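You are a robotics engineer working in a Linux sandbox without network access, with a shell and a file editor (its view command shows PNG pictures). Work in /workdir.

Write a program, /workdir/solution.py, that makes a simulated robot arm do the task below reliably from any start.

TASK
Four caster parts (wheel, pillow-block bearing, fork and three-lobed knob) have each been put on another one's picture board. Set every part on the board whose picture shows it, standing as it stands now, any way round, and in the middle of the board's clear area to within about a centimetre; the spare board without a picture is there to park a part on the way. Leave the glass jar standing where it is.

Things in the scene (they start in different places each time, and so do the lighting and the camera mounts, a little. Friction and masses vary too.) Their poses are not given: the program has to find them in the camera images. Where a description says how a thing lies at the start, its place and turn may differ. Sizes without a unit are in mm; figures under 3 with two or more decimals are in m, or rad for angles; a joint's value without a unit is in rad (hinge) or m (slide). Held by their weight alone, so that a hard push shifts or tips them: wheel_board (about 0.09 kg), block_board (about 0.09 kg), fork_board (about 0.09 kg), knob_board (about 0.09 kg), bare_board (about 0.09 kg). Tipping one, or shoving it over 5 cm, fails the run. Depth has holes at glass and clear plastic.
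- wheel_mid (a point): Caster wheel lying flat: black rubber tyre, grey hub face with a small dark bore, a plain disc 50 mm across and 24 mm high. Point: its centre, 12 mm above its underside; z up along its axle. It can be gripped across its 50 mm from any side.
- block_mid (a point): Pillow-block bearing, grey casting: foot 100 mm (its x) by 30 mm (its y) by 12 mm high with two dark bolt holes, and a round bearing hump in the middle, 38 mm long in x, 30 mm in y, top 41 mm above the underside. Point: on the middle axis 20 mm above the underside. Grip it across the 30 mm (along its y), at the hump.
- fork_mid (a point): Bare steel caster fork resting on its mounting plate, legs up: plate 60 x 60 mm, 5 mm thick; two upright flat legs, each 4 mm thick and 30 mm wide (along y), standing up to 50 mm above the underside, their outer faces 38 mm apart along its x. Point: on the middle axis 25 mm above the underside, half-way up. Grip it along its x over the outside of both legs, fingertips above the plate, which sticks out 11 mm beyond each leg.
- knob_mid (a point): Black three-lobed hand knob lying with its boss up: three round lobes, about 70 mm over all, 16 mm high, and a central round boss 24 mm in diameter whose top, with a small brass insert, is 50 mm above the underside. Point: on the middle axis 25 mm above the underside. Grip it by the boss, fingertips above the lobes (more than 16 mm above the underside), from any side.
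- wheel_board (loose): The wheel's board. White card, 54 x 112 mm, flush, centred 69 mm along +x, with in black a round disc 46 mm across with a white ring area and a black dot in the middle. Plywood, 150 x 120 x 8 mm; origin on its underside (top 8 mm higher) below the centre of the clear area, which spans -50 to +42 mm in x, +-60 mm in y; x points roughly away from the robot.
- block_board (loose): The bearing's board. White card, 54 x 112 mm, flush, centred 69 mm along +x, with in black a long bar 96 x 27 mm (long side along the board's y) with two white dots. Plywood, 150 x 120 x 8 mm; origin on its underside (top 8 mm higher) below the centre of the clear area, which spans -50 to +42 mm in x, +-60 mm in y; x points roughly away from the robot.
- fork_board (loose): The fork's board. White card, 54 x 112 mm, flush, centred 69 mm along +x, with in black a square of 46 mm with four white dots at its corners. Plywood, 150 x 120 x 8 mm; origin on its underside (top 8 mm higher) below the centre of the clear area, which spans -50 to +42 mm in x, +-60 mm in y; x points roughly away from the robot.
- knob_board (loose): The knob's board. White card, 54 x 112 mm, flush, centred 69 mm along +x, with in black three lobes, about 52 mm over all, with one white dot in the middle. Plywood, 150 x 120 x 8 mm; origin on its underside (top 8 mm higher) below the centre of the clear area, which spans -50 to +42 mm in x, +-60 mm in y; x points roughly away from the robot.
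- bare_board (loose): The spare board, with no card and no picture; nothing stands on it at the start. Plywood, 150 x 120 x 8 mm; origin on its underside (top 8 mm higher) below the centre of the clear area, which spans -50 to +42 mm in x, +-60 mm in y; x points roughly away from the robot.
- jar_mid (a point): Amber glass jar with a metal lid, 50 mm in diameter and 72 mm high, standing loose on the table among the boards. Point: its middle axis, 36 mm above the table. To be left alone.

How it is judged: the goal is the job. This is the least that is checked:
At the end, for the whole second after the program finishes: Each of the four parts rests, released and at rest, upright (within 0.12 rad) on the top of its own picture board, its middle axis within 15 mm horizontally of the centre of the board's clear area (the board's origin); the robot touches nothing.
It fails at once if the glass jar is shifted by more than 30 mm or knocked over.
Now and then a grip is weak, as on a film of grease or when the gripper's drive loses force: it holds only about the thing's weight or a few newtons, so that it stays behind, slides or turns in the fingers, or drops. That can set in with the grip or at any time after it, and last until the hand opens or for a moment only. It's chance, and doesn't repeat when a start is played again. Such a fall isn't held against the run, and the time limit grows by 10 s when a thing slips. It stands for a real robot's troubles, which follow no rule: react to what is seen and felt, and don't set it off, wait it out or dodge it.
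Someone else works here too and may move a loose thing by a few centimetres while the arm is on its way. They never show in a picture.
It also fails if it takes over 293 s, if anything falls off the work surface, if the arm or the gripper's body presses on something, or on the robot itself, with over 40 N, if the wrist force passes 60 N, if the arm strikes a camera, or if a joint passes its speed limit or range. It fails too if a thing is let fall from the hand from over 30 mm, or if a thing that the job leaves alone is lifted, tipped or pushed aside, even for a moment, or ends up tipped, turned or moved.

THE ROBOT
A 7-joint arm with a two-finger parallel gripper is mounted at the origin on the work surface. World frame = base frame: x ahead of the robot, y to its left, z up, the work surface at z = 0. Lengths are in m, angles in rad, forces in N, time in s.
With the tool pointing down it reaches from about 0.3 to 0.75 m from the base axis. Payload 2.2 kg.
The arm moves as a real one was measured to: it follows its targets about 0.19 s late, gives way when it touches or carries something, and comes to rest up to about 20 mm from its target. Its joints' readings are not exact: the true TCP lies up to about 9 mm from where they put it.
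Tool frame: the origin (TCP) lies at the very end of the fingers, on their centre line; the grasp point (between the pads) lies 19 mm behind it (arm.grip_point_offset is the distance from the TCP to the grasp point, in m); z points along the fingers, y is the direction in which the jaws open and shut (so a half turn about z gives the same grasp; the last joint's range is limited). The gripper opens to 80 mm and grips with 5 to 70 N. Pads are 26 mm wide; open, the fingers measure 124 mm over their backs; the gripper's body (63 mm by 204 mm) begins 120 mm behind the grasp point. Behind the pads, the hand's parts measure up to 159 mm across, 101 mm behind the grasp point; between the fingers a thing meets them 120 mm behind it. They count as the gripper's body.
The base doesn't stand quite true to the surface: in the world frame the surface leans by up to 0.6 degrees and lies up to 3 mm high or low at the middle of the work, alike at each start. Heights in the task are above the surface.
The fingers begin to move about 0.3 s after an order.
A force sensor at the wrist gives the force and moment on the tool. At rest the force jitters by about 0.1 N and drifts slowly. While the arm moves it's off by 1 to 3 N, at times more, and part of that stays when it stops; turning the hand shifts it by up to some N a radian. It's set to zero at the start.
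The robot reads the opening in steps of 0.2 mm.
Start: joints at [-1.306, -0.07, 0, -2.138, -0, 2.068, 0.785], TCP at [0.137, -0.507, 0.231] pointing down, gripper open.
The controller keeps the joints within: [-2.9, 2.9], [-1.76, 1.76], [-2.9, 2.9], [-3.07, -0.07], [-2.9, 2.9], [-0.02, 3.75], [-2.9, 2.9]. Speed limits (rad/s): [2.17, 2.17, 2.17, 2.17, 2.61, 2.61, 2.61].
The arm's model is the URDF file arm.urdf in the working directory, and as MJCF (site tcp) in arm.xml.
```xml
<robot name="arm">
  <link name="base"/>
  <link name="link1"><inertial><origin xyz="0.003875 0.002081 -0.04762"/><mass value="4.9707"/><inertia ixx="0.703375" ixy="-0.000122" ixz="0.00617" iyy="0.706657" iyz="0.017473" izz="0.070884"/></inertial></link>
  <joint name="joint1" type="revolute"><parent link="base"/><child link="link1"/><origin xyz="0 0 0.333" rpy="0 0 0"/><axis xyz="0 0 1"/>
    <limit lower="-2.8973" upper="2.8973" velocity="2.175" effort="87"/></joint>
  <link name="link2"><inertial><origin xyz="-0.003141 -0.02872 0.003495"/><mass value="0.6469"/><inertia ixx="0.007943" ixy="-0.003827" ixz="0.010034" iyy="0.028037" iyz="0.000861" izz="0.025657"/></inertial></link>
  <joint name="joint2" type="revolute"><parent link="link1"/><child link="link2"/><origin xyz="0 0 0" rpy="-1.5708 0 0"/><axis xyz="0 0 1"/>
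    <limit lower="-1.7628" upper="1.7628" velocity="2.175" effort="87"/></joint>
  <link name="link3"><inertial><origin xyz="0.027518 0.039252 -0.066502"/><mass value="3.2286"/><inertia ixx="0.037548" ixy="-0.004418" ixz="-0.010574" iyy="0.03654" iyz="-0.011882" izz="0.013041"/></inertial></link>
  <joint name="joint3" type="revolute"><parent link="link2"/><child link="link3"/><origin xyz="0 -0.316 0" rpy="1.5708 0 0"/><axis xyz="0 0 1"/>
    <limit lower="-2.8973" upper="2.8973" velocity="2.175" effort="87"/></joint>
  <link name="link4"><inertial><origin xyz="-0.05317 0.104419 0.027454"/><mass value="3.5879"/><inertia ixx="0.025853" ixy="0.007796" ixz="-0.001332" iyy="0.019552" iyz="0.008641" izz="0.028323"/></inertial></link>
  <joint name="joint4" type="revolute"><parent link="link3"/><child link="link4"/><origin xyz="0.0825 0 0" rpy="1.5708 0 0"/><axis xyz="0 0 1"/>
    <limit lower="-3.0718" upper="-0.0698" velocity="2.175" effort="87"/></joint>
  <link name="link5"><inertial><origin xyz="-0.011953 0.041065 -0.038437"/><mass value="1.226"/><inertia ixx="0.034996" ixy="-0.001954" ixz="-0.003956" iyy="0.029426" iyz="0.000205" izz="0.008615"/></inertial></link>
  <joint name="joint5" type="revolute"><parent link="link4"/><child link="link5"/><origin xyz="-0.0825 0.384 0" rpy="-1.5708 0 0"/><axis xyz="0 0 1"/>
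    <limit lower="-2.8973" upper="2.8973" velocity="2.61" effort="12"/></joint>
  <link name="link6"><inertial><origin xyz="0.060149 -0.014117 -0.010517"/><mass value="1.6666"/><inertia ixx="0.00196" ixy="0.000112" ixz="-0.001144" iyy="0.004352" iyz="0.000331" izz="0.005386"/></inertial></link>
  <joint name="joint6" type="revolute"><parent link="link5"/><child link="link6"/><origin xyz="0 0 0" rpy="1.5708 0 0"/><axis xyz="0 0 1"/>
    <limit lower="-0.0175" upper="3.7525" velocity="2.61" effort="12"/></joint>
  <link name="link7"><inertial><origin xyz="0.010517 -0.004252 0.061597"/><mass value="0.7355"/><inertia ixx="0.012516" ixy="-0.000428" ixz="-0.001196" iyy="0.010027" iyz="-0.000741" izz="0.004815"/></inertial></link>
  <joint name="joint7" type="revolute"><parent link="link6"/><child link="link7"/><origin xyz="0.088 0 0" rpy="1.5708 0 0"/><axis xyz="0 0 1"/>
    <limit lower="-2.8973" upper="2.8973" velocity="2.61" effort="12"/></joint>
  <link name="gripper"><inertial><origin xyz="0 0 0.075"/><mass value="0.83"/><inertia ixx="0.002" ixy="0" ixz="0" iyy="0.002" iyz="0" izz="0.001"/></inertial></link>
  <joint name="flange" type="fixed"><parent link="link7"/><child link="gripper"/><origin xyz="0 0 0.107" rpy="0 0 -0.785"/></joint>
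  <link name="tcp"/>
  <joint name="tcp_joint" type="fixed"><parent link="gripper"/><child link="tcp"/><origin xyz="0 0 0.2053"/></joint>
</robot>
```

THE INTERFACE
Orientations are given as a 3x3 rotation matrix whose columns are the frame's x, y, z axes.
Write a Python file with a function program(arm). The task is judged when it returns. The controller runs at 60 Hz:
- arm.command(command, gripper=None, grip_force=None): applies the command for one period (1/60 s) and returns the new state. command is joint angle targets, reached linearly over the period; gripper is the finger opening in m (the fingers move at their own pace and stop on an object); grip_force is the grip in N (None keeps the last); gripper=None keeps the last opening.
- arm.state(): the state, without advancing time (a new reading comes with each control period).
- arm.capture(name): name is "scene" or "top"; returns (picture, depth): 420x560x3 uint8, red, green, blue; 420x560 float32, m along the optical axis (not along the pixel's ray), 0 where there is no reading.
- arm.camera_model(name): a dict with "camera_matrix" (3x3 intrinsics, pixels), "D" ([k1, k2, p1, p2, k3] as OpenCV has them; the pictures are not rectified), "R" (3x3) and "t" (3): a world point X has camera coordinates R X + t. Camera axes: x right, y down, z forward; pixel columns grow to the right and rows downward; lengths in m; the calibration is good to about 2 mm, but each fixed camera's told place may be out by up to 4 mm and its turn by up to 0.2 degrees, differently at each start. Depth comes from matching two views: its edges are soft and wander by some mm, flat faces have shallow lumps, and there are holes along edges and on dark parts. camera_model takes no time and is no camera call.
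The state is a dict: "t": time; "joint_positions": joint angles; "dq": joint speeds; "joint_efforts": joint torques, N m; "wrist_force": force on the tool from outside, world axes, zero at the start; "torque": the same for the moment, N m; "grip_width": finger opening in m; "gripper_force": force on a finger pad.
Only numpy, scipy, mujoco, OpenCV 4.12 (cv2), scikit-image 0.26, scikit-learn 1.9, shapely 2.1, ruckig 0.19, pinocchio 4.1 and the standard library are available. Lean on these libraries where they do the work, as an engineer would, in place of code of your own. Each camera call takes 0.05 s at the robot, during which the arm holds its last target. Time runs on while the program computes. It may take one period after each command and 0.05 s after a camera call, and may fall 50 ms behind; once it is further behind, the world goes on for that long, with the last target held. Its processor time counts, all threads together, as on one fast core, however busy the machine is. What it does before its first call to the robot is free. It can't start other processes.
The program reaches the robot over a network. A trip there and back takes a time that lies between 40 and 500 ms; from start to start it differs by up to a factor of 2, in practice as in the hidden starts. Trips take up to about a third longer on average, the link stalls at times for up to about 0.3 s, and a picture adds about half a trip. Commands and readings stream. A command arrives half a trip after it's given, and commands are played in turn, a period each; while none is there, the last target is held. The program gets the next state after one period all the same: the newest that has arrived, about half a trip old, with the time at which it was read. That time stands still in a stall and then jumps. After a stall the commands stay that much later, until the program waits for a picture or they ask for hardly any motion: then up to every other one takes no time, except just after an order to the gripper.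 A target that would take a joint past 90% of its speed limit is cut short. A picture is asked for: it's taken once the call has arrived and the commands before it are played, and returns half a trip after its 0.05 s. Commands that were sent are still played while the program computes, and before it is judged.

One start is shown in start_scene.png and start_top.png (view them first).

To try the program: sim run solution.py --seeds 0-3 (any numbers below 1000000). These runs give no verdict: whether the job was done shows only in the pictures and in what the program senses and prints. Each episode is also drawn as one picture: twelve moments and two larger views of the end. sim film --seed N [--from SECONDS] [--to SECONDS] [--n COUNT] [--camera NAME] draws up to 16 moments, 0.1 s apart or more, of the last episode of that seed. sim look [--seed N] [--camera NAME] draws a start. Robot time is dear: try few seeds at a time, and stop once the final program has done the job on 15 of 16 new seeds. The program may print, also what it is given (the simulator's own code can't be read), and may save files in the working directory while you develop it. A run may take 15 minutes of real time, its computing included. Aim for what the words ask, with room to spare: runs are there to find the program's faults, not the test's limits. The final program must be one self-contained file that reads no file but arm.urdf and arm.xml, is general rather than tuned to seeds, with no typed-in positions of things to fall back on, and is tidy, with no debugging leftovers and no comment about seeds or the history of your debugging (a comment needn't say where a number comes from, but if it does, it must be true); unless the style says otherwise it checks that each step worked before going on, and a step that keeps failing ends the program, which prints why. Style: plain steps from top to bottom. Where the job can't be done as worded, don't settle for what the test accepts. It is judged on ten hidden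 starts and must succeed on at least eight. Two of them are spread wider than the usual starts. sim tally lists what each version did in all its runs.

View /workdir/start_scene.png

View /workdir/start_top.png

```bash
cd /workdir; ls -la; cat arm.xml; sim --help; nproc
```

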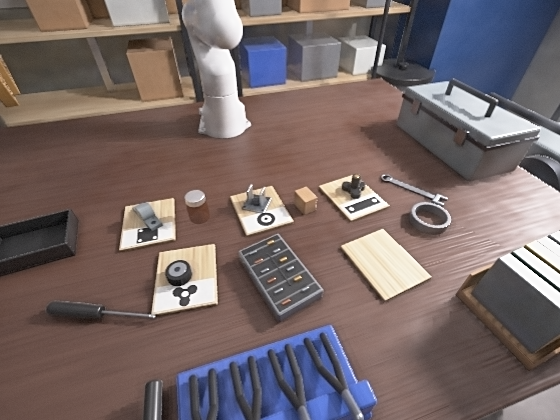

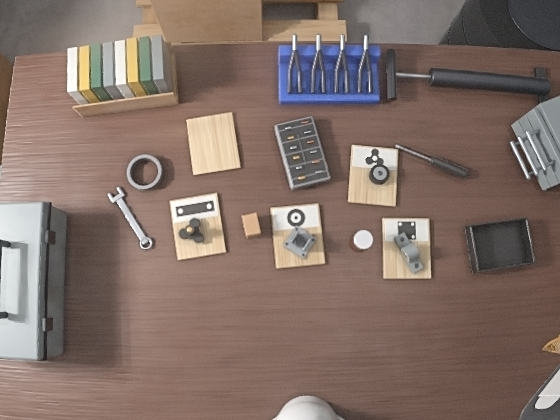

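```text
total 676
drwxr-xr-x  3 agent agent   4096 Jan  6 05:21 .
drwxr-xr-x 23 root  root    4096 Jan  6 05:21 ..
-rw-r--r--  1 agent agent   3568 Jan  1  1970 arm.urdf
-rw-r--r--  1 agent agent   2537 Jan  1  1970 arm.xml
drwxr-xr-x  2 agent agent   4096 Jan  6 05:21 pics
-rw-r--r--  1 agent agent 342116 Jan  1  1970 start_scene.png
-rw-r--r--  1 agent agent 325317 Jan  1  1970 start_top.png
<mujoco model="arm">
  <compiler angle="radian" eulerseq="XYZ"/>
  <worldbody>
    <body name="link1" pos="0 0 0.333" euler="0 0 0">
      <joint name="joint1" axis="0 0 1" range="-2.8973 2.8973" armature="0.161"/>
      <inertial pos="0.003875 0.002081 -0.04762" mass="4.9707" fullinertia="0.703375 0.706657 0.070884 -0.000122 0.00617 0.017473"/>
      <body name="link2" pos="0 0 0" euler="-1.5708 0 0">
        <joint name="joint2" axis="0 0 1" range="-1.7628 1.7628" armature="0.236"/>
        <inertial pos="-0.003141 -0.02872 0.003495" mass="0.6469" fullinertia="0.007943 0.028037 0.025657 -0.003827 0.010034 0.000861"/>
        <body name="link3" pos="0 -0.316 0" euler="1.5708 0 0">
          <joint name="joint3" axis="0 0 1" range="-2.8973 2.8973" armature="0.154"/>
          <inertial pos="0.027518 0.039252 -0.066502" mass="3.2286" fullinertia="0.037548 0.03654 0.013041 -0.004418 -0.010574 -0.011882"/>
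          <body name="link4" pos="0.0825 0 0" euler="1.5708 0 0">
            <joint name="joint4" axis="0 0 1" range="-3.0718 -0.0698" armature="0.104"/>
            <inertial pos="-0.05317 0.104419 0.027454" mass="3.5879" fullinertia="0.025853 0.019552 0.028323 0.007796 -0.001332 0.008641"/>
            <body name="link5" pos="-0.0825 0.384 0" euler="-1.5708 0 0">
              <joint name="joint5" axis="0 0 1" range="-2.8973 2.8973" armature="0.0567"/>
              <inertial pos="-0.011953 0.041065 -0.038437" mass="1.226" fullinertia="0.034996 0.029426 0.008615 -0.001954 -0.003956 0.000205"/>
              <body name="link6" pos="0 0 0" euler="1.5708 0 0">
                <joint name="joint6" axis="0 0 1" range="-0.0175 3.7525" armature="0.0485"/>
                <inertial pos="0.060149 -0.014117 -0.010517" mass="1.6666" fullinertia="0.00196 0.004352 0.005386 0.000112 -0.001144 0.000331"/>
                <body name="link7" pos="0.088 0 0" euler="1.5708 0 0">
                  <joint name="joint7" axis="0 0 1" range="-2.8973 2.8973" armature="0.033"/>
                  <inertial pos="0.010517 -0.004252 0.061597" mass="0.7355" fullinertia="0.012516 0.010027 0.004815 -0.000428 -0.001196 -0.000741"/>
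                  <body name="gripper" pos="0 0 0.107" euler="0 0 -0.785">
                    <inertial pos="0 0 0.075" mass="0.83" diaginertia="0.002 0.002 0.001"/>
                    <site name="tcp" pos="0 0 0.2053"/>
                  </body>
                </body>
              </body>
            </body>
          </body>
        </body>
      </body>
    </body>
  </worldbody>
</mujoco>usage: sim [-h] {run,look,film,tally} ...

positional arguments:
  {run,look,film,tally}

options:
  -h, --help            show this help message and exit
4
```

```bash
cd /workdir; sim run --help; sim look --help; sim film --help; sim tally; ls pics; which python python3; python3 -c "import cv2,mujoco,matplotlib; print(mujoco.__version__)"
```

```text
usage: sim run [-h] [--seeds SEEDS] [--film] program

positional arguments:
  program

options:
  -h, --help     show this help message and exit
  --seeds SEEDS
  --film
usage: sim look [-h] [--seed SEED] [--camera CAMERA]

options:
  -h, --help       show this help message and exit
  --seed SEED
  --camera CAMERA
usage: sim film [-h] [--seed SEED] [--from START] [--to STOP] [--n N]
                [--camera CAMERA]

options:
  -h, --help       show this help message and exit
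  --seed SEED
  --from START
  --to STOP
  --n N
  --camera CAMERA
no runs yet
/bin/python
/bin/python3
Traceback (most recent call last):
  File "<string>", line 1, in <module>
    import cv2,mujoco,matplotlib; print(mujoco.__version__)
    ^^^^^^^^^^^^^^^^^^^^^^^^^^^^
ModuleNotFoundError: No module named 'matplotlib'
```

```bash
cd /workdir; mkdir -p data; cat > grab.py <<'E'
import numpy as np, pickle, os, glob
def program(arm):
    out={}
    s=arm.state(); print(s)
    for n in ("top","scene"):
        out[n]=[arm.capture(n) for _ in range(3)]
        out[n+"_model"]=arm.camera_model(n)
        print(arm.state()["t"])
    print(out["top_model"],out["scene_model"], arm.grip_point_offset, [a for a in dir(arm) if a[0]!='_'])
    k=int(abs(out["top_model"]["t"][0])*1e7)%100000
    print("file",k)
    pickle.dump(out,open(f"data/g{k}.pkl","wb"))
E
time sim run grab.py --seeds 0-7; ls data pics
```

```text
seed 0: ran (5.49 s)
  peaks (forces smoothed over 0.04 s; joint_speed as a share of its limit): {'wrist_N': 0.06, 'joint_speed': 0.0}
  printed:
    {'t': 0.0, 'joint_positions': array([-1.30600124e+00, -6.49901534e-02,  2.25013027e-06, -2.13739667e+00,
           -8.39424821e-07,  2.06804815e+00,  7.85002472e-01]), 'dq': array([-0.00055899,  0.00018218, -0.00021115,  0.00028571,  0.00032927,
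            0.00022335,  0.00022154]), 'joint_efforts': array([ -0.0508871 , -28.5535448 ,  -0.09647703,  23.10663313,
             0.56917987,   2.52766081,  -0.07349212]), 'wrist_force': array([0., 0., 0.]), 'torque': array([-0.00177949, -0.00115104, -0.00267663]), 'gripper_force': 0.0, 'grip_width': 0.080445}
    1.9667
    3.9917
    {'camera_matrix': array([[484.64073089,   0.        , 283.14718897],
           [  0.        , 484.64073089, 216.0197    ],
           [  0.        ,   0.        ,   1.        ]]), 'D': array([-0.1695056,  0.       ,  0.       ,  0.       ,  0.       ]), 'R': array([[-0.00587986, -0.99995727, -0.00713286],
           [-0.98385879,  0.00706066, -0.17880724],
           [ 0.17884997,  0.00596637, -0.98385827]]), 't': array([0.05391141, 0.50924348, 1.10421301])} {'camera_matrix': array([[299.00530936,   0.        , 281.05966989],
           [  0.        , 299.00530936, 206.39759618],
           [  0.        ,   0.        ,   1.        ]]), 'D': array([0.00710993, 0.        , 0.        , 0.        , 0.        ]), 'R': array([[ 0.29345623,  0.95589523,  0.01215509],
           [ 0.65349151, -0.1913068 , -0.73235958],
           [-0.69773367,  0.22285873, -0.6808096 ]]), 't': array([-0.20849946, -0.2781148 ,  1.09907715])} 0.0189 ['PlanningError', 'camera_model', 'capture', 'command', 'grip_point_offset', 'state']
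    file 39114
seed 1: ran (4.71 s)
  peaks (forces smoothed over 0.04 s; joint_speed as a share of its limit): {'wrist_N': 0.05, 'joint_speed': 0.0}
  printed:
    {'t': 0.0, 'joint_positions': array([-1.30599976e+00, -6.49887939e-02,  1.81427721e-07, -2.13739815e+00,
           -4.20388742e-07,  2.06805207e+00,  7.84999540e-01]), 'dq': array([-0.00047026,  0.00040754,  0.00094658,  0.00081067,  0.00040544,
           -0.00023725,  0.00039539]), 'joint_efforts': array([ -0.04988785, -28.54610945,  -0.09290258,  23.11548409,
             0.57580319,   2.53051651,  -0.07360853]), 'wrist_force': array([0., 0., 0.]), 'torque': array([ 0.00264132, -0.00604323,  0.00178795]), 'gripper_force': 0.0, 'grip_width': 0.080445}
    1.525
    3.225
    {'camera_matrix': array([[484.64073089,   0.        , 283.14718897],
           [  0.        , 484.64073089, 216.0197    ],
           [  0.        ,   0.        ,   1.        ]]), 'D': array([-0.1695056,  0.       ,  0.       ,  0.       ,  0.       ]), 'R': array([[-0.01991391, -0.99972678, -0.01223913],
           [-0.98217321,  0.02184997, -0.18670394],
           [ 0.18692035,  0.00830294, -0.98233998]]), 't': array([0.07376949, 0.5066859 , 1.12494664])} {'camera_matrix': array([[299.00530936,   0.        , 281.05966989],
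           [  0.        , 299.00530936, 206.39759618],
           [  0.        ,   0.        ,   1.        ]]), 'D': array([0.00710993, 0.        , 0.        , 0.        , 0.        ]), 'R': array([[ 0.34203338,  0.93956307,  0.01531012],
           [ 0.61095181, -0.20996936, -0.76331563],
           [-0.71396852,  0.27043317, -0.64584429]]), 't': array([-0.24061791, -0.25374945,  1.0845725 ])} 0.0189 ['PlanningError', 'camera_model', 'capture', 'command', 'grip_point_offset', 'state']
    file 37694
seed 2: ran (6.07 s)
  peaks (forces smoothed over 0.04 s; joint_speed as a share of its limit): {'wrist_N': 0.06, 'joint_speed': 0.0}
  printed:
    {'t': 0.0, 'joint_positions': array([-1.30599776e+00, -6.49887431e-02,  1.13547648e-06, -2.13739681e+00,
           -2.03426851e-06,  2.06805326e+00,  7.85000529e-01]), 'dq': array([ 0.00042609,  0.00064965,  0.00065506, -0.00015667,  0.00033053,
           -0.00054688,  0.00020782]), 'joint_efforts': array([ -0.05102123, -28.55293426,  -0.10401531,  23.10655202,
             0.57121686,   2.52816544,  -0.08153463]), 'wrist_force': array([0., 0., 0.]), 'torque': array([ 0.00066521,  0.00347043, -0.00189013]), 'gripper_force': 0.0, 'grip_width': 0.080445}
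    2.075
    4.525
    {'camera_matrix': array([[484.64073089,   0.        , 283.14718897],
           [  0.        , 484.64073089, 216.0197    ],
           [  0.        ,   0.        ,   1.        ]]), 'D': array([-0.1695056,  0.       ,  0.       ,  0.       ,  0.       ]), 'R': array([[ 0.01473492, -0.99970782,  0.01916146],
           [-0.98326116, -0.01796776, -0.18131369],
           [ 0.181605  , -0.01616907, -0.98323862]]), 't': array([0.04373492, 0.5130764 , 1.1305683 ])} {'camera_matrix': array([[299.00530936,   0.        , 281.05966989],
           [  0.        , 299.00530936, 206.39759618],
           [  0.        ,   0.        ,   1.        ]]), 'D': array([0.00710993, 0.        , 0.        , 0.        , 0.        ]), 'R': array([[ 0.27553661,  0.96124421, -0.00944136],
           [ 0.64598388, -0.19242409, -0.73870008],
           [-0.71188792,  0.19743995, -0.67396814]]), 't': array([-0.18814359, -0.28819095,  1.11214371])} 0.0189 ['PlanningError', 'camera_model', 'capture', 'command', 'grip_point_offset', 'state']
    file 37349
seed 3: ran (6.0 s)
  peaks (forces smoothed over 0.04 s; joint_speed as a share of its limit): {'wrist_N': 0.06, 'joint_speed': 0.0}
  printed:
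    {'t': 0.0, 'joint_positions': array([-1.30599920e+00, -6.49890100e-02, -3.46112713e-07, -2.13739698e+00,
            1.57608077e-06,  2.06805129e+00,  7.85000996e-01]), 'dq': array([ 1.09344696e-04,  7.69411760e-04,  1.71652587e-04, -1.53895668e-05,
            3.65422521e-05, -1.06707787e-03,  1.28684893e-04]), 'joint_efforts': array([ -0.04347241, -28.54975911,  -0.10013339,  23.09976166,
             0.57102356,   2.53248111,  -0.07205674]), 'wrist_force': array([0., 0., 0.]), 'torque': array([-0.00175792, -0.00244382, -0.00373703]), 'gripper_force': 0.0, 'grip_width': 0.080445}
    2.1667
    4.4083
    {'camera_matrix': array([[484.64073089,   0.        , 283.14718897],
           [  0.        , 484.64073089, 216.0197    ],
           [  0.        ,   0.        ,   1.        ]]), 'D': array([-0.1695056,  0.       ,  0.       ,  0.       ,  0.       ]), 'R': array([[ 0.0230711 , -0.99959191, -0.01684468],
           [-0.98803691, -0.02022805, -0.15288525],
           [ 0.15248212,  0.02017039, -0.98810038]]), 't': array([0.06736904, 0.49338127, 1.14199541])} {'camera_matrix': array([[299.00530936,   0.        , 281.05966989],
           [  0.        , 299.00530936, 206.39759618],
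           [  0.        ,   0.        ,   1.        ]]), 'D': array([0.00710993, 0.        , 0.        , 0.        , 0.        ]), 'R': array([[ 0.29607962,  0.95515807,  0.00314994],
           [ 0.6428305 , -0.19682306, -0.74029023],
           [-0.70647421,  0.22120973, -0.67228004]]), 't': array([-0.20099755, -0.28598943,  1.1110797 ])} 0.0189 ['PlanningError', 'camera_model', 'capture', 'command', 'grip_point_offset', 'state']
    file 73690
seed 4: ran (5.25 s)
  peaks (forces smoothed over 0.04 s; joint_speed as a share of its limit): {'wrist_N': 0.06, 'joint_speed': 0.0}
  printed:
    {'t': 0.0, 'joint_positions': array([-1.30599941e+00, -6.49887315e-02,  7.16595816e-07, -2.13739579e+00,
           -1.10956727e-07,  2.06805119e+00,  7.84997777e-01]), 'dq': array([-1.27624073e-04,  1.64026681e-04,  1.28210296e-05,  4.28824156e-04,
            2.69273819e-04, -8.19414567e-04,  1.27111555e-04]), 'joint_efforts': array([ -0.04835293, -28.55895173,  -0.10285051,  23.10791558,
             0.56764112,   2.53795394,  -0.08333584]), 'wrist_force': array([0., 0., 0.]), 'torque': array([ 0.00694122, -0.00498547,  0.00745407]), 'gripper_force': 0.0, 'grip_width': 0.080445}
    1.6917
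    3.6917
    {'camera_matrix': array([[484.64073089,   0.        , 283.14718897],
           [  0.        , 484.64073089, 216.0197    ],
           [  0.        ,   0.        ,   1.        ]]), 'D': array([-0.1695056,  0.       ,  0.       ,  0.       ,  0.       ]), 'R': array([[ 0.01309874, -0.99966822, -0.02217816],
           [-0.98201732, -0.00868347, -0.18859102],
           [ 0.18833586,  0.02424965, -0.98180525]]), 't': array([0.06340059, 0.51184468, 1.12730512])} {'camera_matrix': array([[299.00530936,   0.        , 281.05966989],
           [  0.        , 299.00530936, 206.39759618],
           [  0.        ,   0.        ,   1.        ]]), 'D': array([0.00710993, 0.        , 0.        , 0.        , 0.        ]), 'R': array([[ 2.93268067e-01,  9.56030015e-01,  6.72067082e-04],
           [ 6.18224833e-01, -1.89107947e-01, -7.62912997e-01],
           [-7.29240630e-01,  2.24153509e-01, -6.46500818e-01]]), 't': array([-0.22060752, -0.24288445,  1.11243325])} 0.0189 ['PlanningError', 'camera_model', 'capture', 'command', 'grip_point_offset', 'state']
    file 34005
seed 5: ran (4.73 s)
  peaks (forces smoothed over 0.04 s; joint_speed as a share of its limit): {'wrist_N': 0.05, 'joint_speed': 0.0}
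  printed:
    {'t': 0.0, 'joint_positions': array([-1.30599909e+00, -6.49903044e-02,  3.30885466e-07, -2.13739924e+00,
            1.70834549e-07,  2.06804932e+00,  7.84997328e-01]), 'dq': array([-0.00024981, -0.0001044 ,  0.00047593,  0.00027625,  0.00030402,
           -0.00146319, -0.00022471]), 'joint_efforts': array([ -0.04525166, -28.56075765,  -0.09603589,  23.09633921,
             0.56629939,   2.52631888,  -0.07045786]), 'wrist_force': array([0., 0., 0.]), 'torque': array([-0.00058661,  0.00157018,  0.00251701]), 'gripper_force': 0.0, 'grip_width': 0.080445}
    1.6083
    3.2667
    {'camera_matrix': array([[484.64073089,   0.        , 283.14718897],
           [  0.        , 484.64073089, 216.0197    ],
           [  0.        ,   0.        ,   1.        ]]), 'D': array([-0.1695056,  0.       ,  0.       ,  0.       ,  0.       ]), 'R': array([[-0.01468754, -0.99986392,  0.00751086],
           [-0.9845843 ,  0.0131529 , -0.17441547],
           [ 0.17429295, -0.0099568 , -0.9846435 ]]), 't': array([0.0613225 , 0.50020364, 1.12248879])} {'camera_matrix': array([[299.00530936,   0.        , 281.05966989],
           [  0.        , 299.00530936, 206.39759618],
           [  0.        ,   0.        ,   1.        ]]), 'D': array([0.00710993, 0.        , 0.        , 0.        , 0.        ]), 'R': array([[ 0.30419759,  0.95230124,  0.02421081],
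           [ 0.64219237, -0.18623391, -0.74357642],
           [-0.70359988,  0.24174216, -0.6682125 ]]), 't': array([-0.21489134, -0.27597568,  1.09800564])} 0.0189 ['PlanningError', 'camera_model', 'capture', 'command', 'grip_point_offset', 'state']
    file 13225
seed 6: ran (4.58 s)
  peaks (forces smoothed over 0.04 s; joint_speed as a share of its limit): {'wrist_N': 0.05, 'joint_speed': 0.0}
  printed:
    {'t': 0.0, 'joint_positions': array([-1.30600137e+00, -6.49905480e-02,  2.77306719e-07, -2.13739761e+00,
           -2.52724080e-06,  2.06805300e+00,  7.84999895e-01]), 'dq': array([ 8.78260318e-05,  1.16522707e-04,  9.77615473e-05,  4.73708645e-04,
            1.60048593e-04, -8.56488217e-04,  1.84577727e-04]), 'joint_efforts': array([ -0.04204738, -28.54649474,  -0.09615971,  23.10796696,
             0.5630139 ,   2.5319767 ,  -0.07879975]), 'wrist_force': array([0., 0., 0.]), 'torque': array([0.00305374, 0.00111129, 0.00141635]), 'gripper_force': 0.0, 'grip_width': 0.080445}
    1.5167
    3.1
    {'camera_matrix': array([[484.64073089,   0.        , 283.14718897],
           [  0.        , 484.64073089, 216.0197    ],
           [  0.        ,   0.        ,   1.        ]]), 'D': array([-0.1695056,  0.       ,  0.       ,  0.       ,  0.       ]), 'R': array([[ 0.01183486, -0.99990785, -0.00664994],
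           [-0.98669944, -0.01059975, -0.1622093 ],
           [ 0.16212386,  0.00848121, -0.98673397]]), 't': array([0.04347894, 0.51536118, 1.1237616 ])} {'camera_matrix': array([[299.00530936,   0.        , 281.05966989],
           [  0.        , 299.00530936, 206.39759618],
           [  0.        ,   0.        ,   1.        ]]), 'D': array([0.00710993, 0.        , 0.        , 0.        , 0.        ]), 'R': array([[ 0.32412082,  0.94595757,  0.01048683],
           [ 0.6351687 , -0.20939098, -0.74344882],
           [-0.70107519,  0.24762815, -0.66871061]]), 't': array([-0.23282449, -0.26302263,  1.09610266])} 0.0189 ['PlanningError', 'camera_model', 'capture', 'command', 'grip_point_offset', 'state']
    file 34789
seed 7: ran (6.45 s)
  peaks (forces smoothed over 0.04 s; joint_speed as a share of its limit): {'wrist_N': 0.06, 'joint_speed': 0.0}
  printed:
    {'t': 0.0, 'joint_positions': array([-1.30600083e+00, -6.49886809e-02, -3.87561817e-08, -2.13739981e+00,
           -9.89987232e-08,  2.06804980e+00,  7.84999817e-01]), 'dq': array([ 7.52918477e-05,  4.86760325e-04,  7.89377054e-04, -6.20576897e-05,
            2.60153081e-04, -4.60461798e-04, -1.00126114e-04]), 'joint_efforts': array([ -0.03563048, -28.55808998,  -0.10852586,  23.1148476 ,
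             0.56709443,   2.51966705,  -0.07294563]), 'wrist_force': array([0., 0., 0.]), 'torque': array([-0.00372763,  0.00249634,  0.00676273]), 'gripper_force': 0.0, 'grip_width': 0.080445}
    2.45
    4.8917
    {'camera_matrix': array([[484.64073089,   0.        , 283.14718897],
           [  0.        , 484.64073089, 216.0197    ],
           [  0.        ,   0.        ,   1.        ]]), 'D': array([-0.1695056,  0.       ,  0.       ,  0.       ,  0.       ]), 'R': array([[ 0.02850144, -0.99938032, -0.02065538],
           [-0.98148219, -0.0240633 , -0.19003596],
           [ 0.18942117,  0.02568918, -0.98155982]]), 't': array([0.0613904 , 0.50691792, 1.10681919])} {'camera_matrix': array([[299.00530936,   0.        , 281.05966989],
           [  0.        , 299.00530936, 206.39759618],
           [  0.        ,   0.        ,   1.        ]]), 'D': array([0.00710993, 0.        , 0.        , 0.        , 0.        ]), 'R': array([[ 0.32962717,  0.94402054, -0.01308235],
           [ 0.62098101, -0.22722616, -0.75016722],
           [-0.71114592,  0.23915161, -0.66111874]]), 't': array([-0.21369724, -0.26848903,  1.07905576])} 0.0189 ['PlanningError', 'camera_model', 'capture', 'command', 'grip_point_offset', 'state']
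    file 13903
8 run
data:
g13225.pkl
g13903.pkl
g34005.pkl
g34789.pkl
g37349.pkl
g37694.pkl
g39114.pkl
g73690.pkl

pics:

real	0m14.510s
user	0m0.012s
sys	0m0.015s
```

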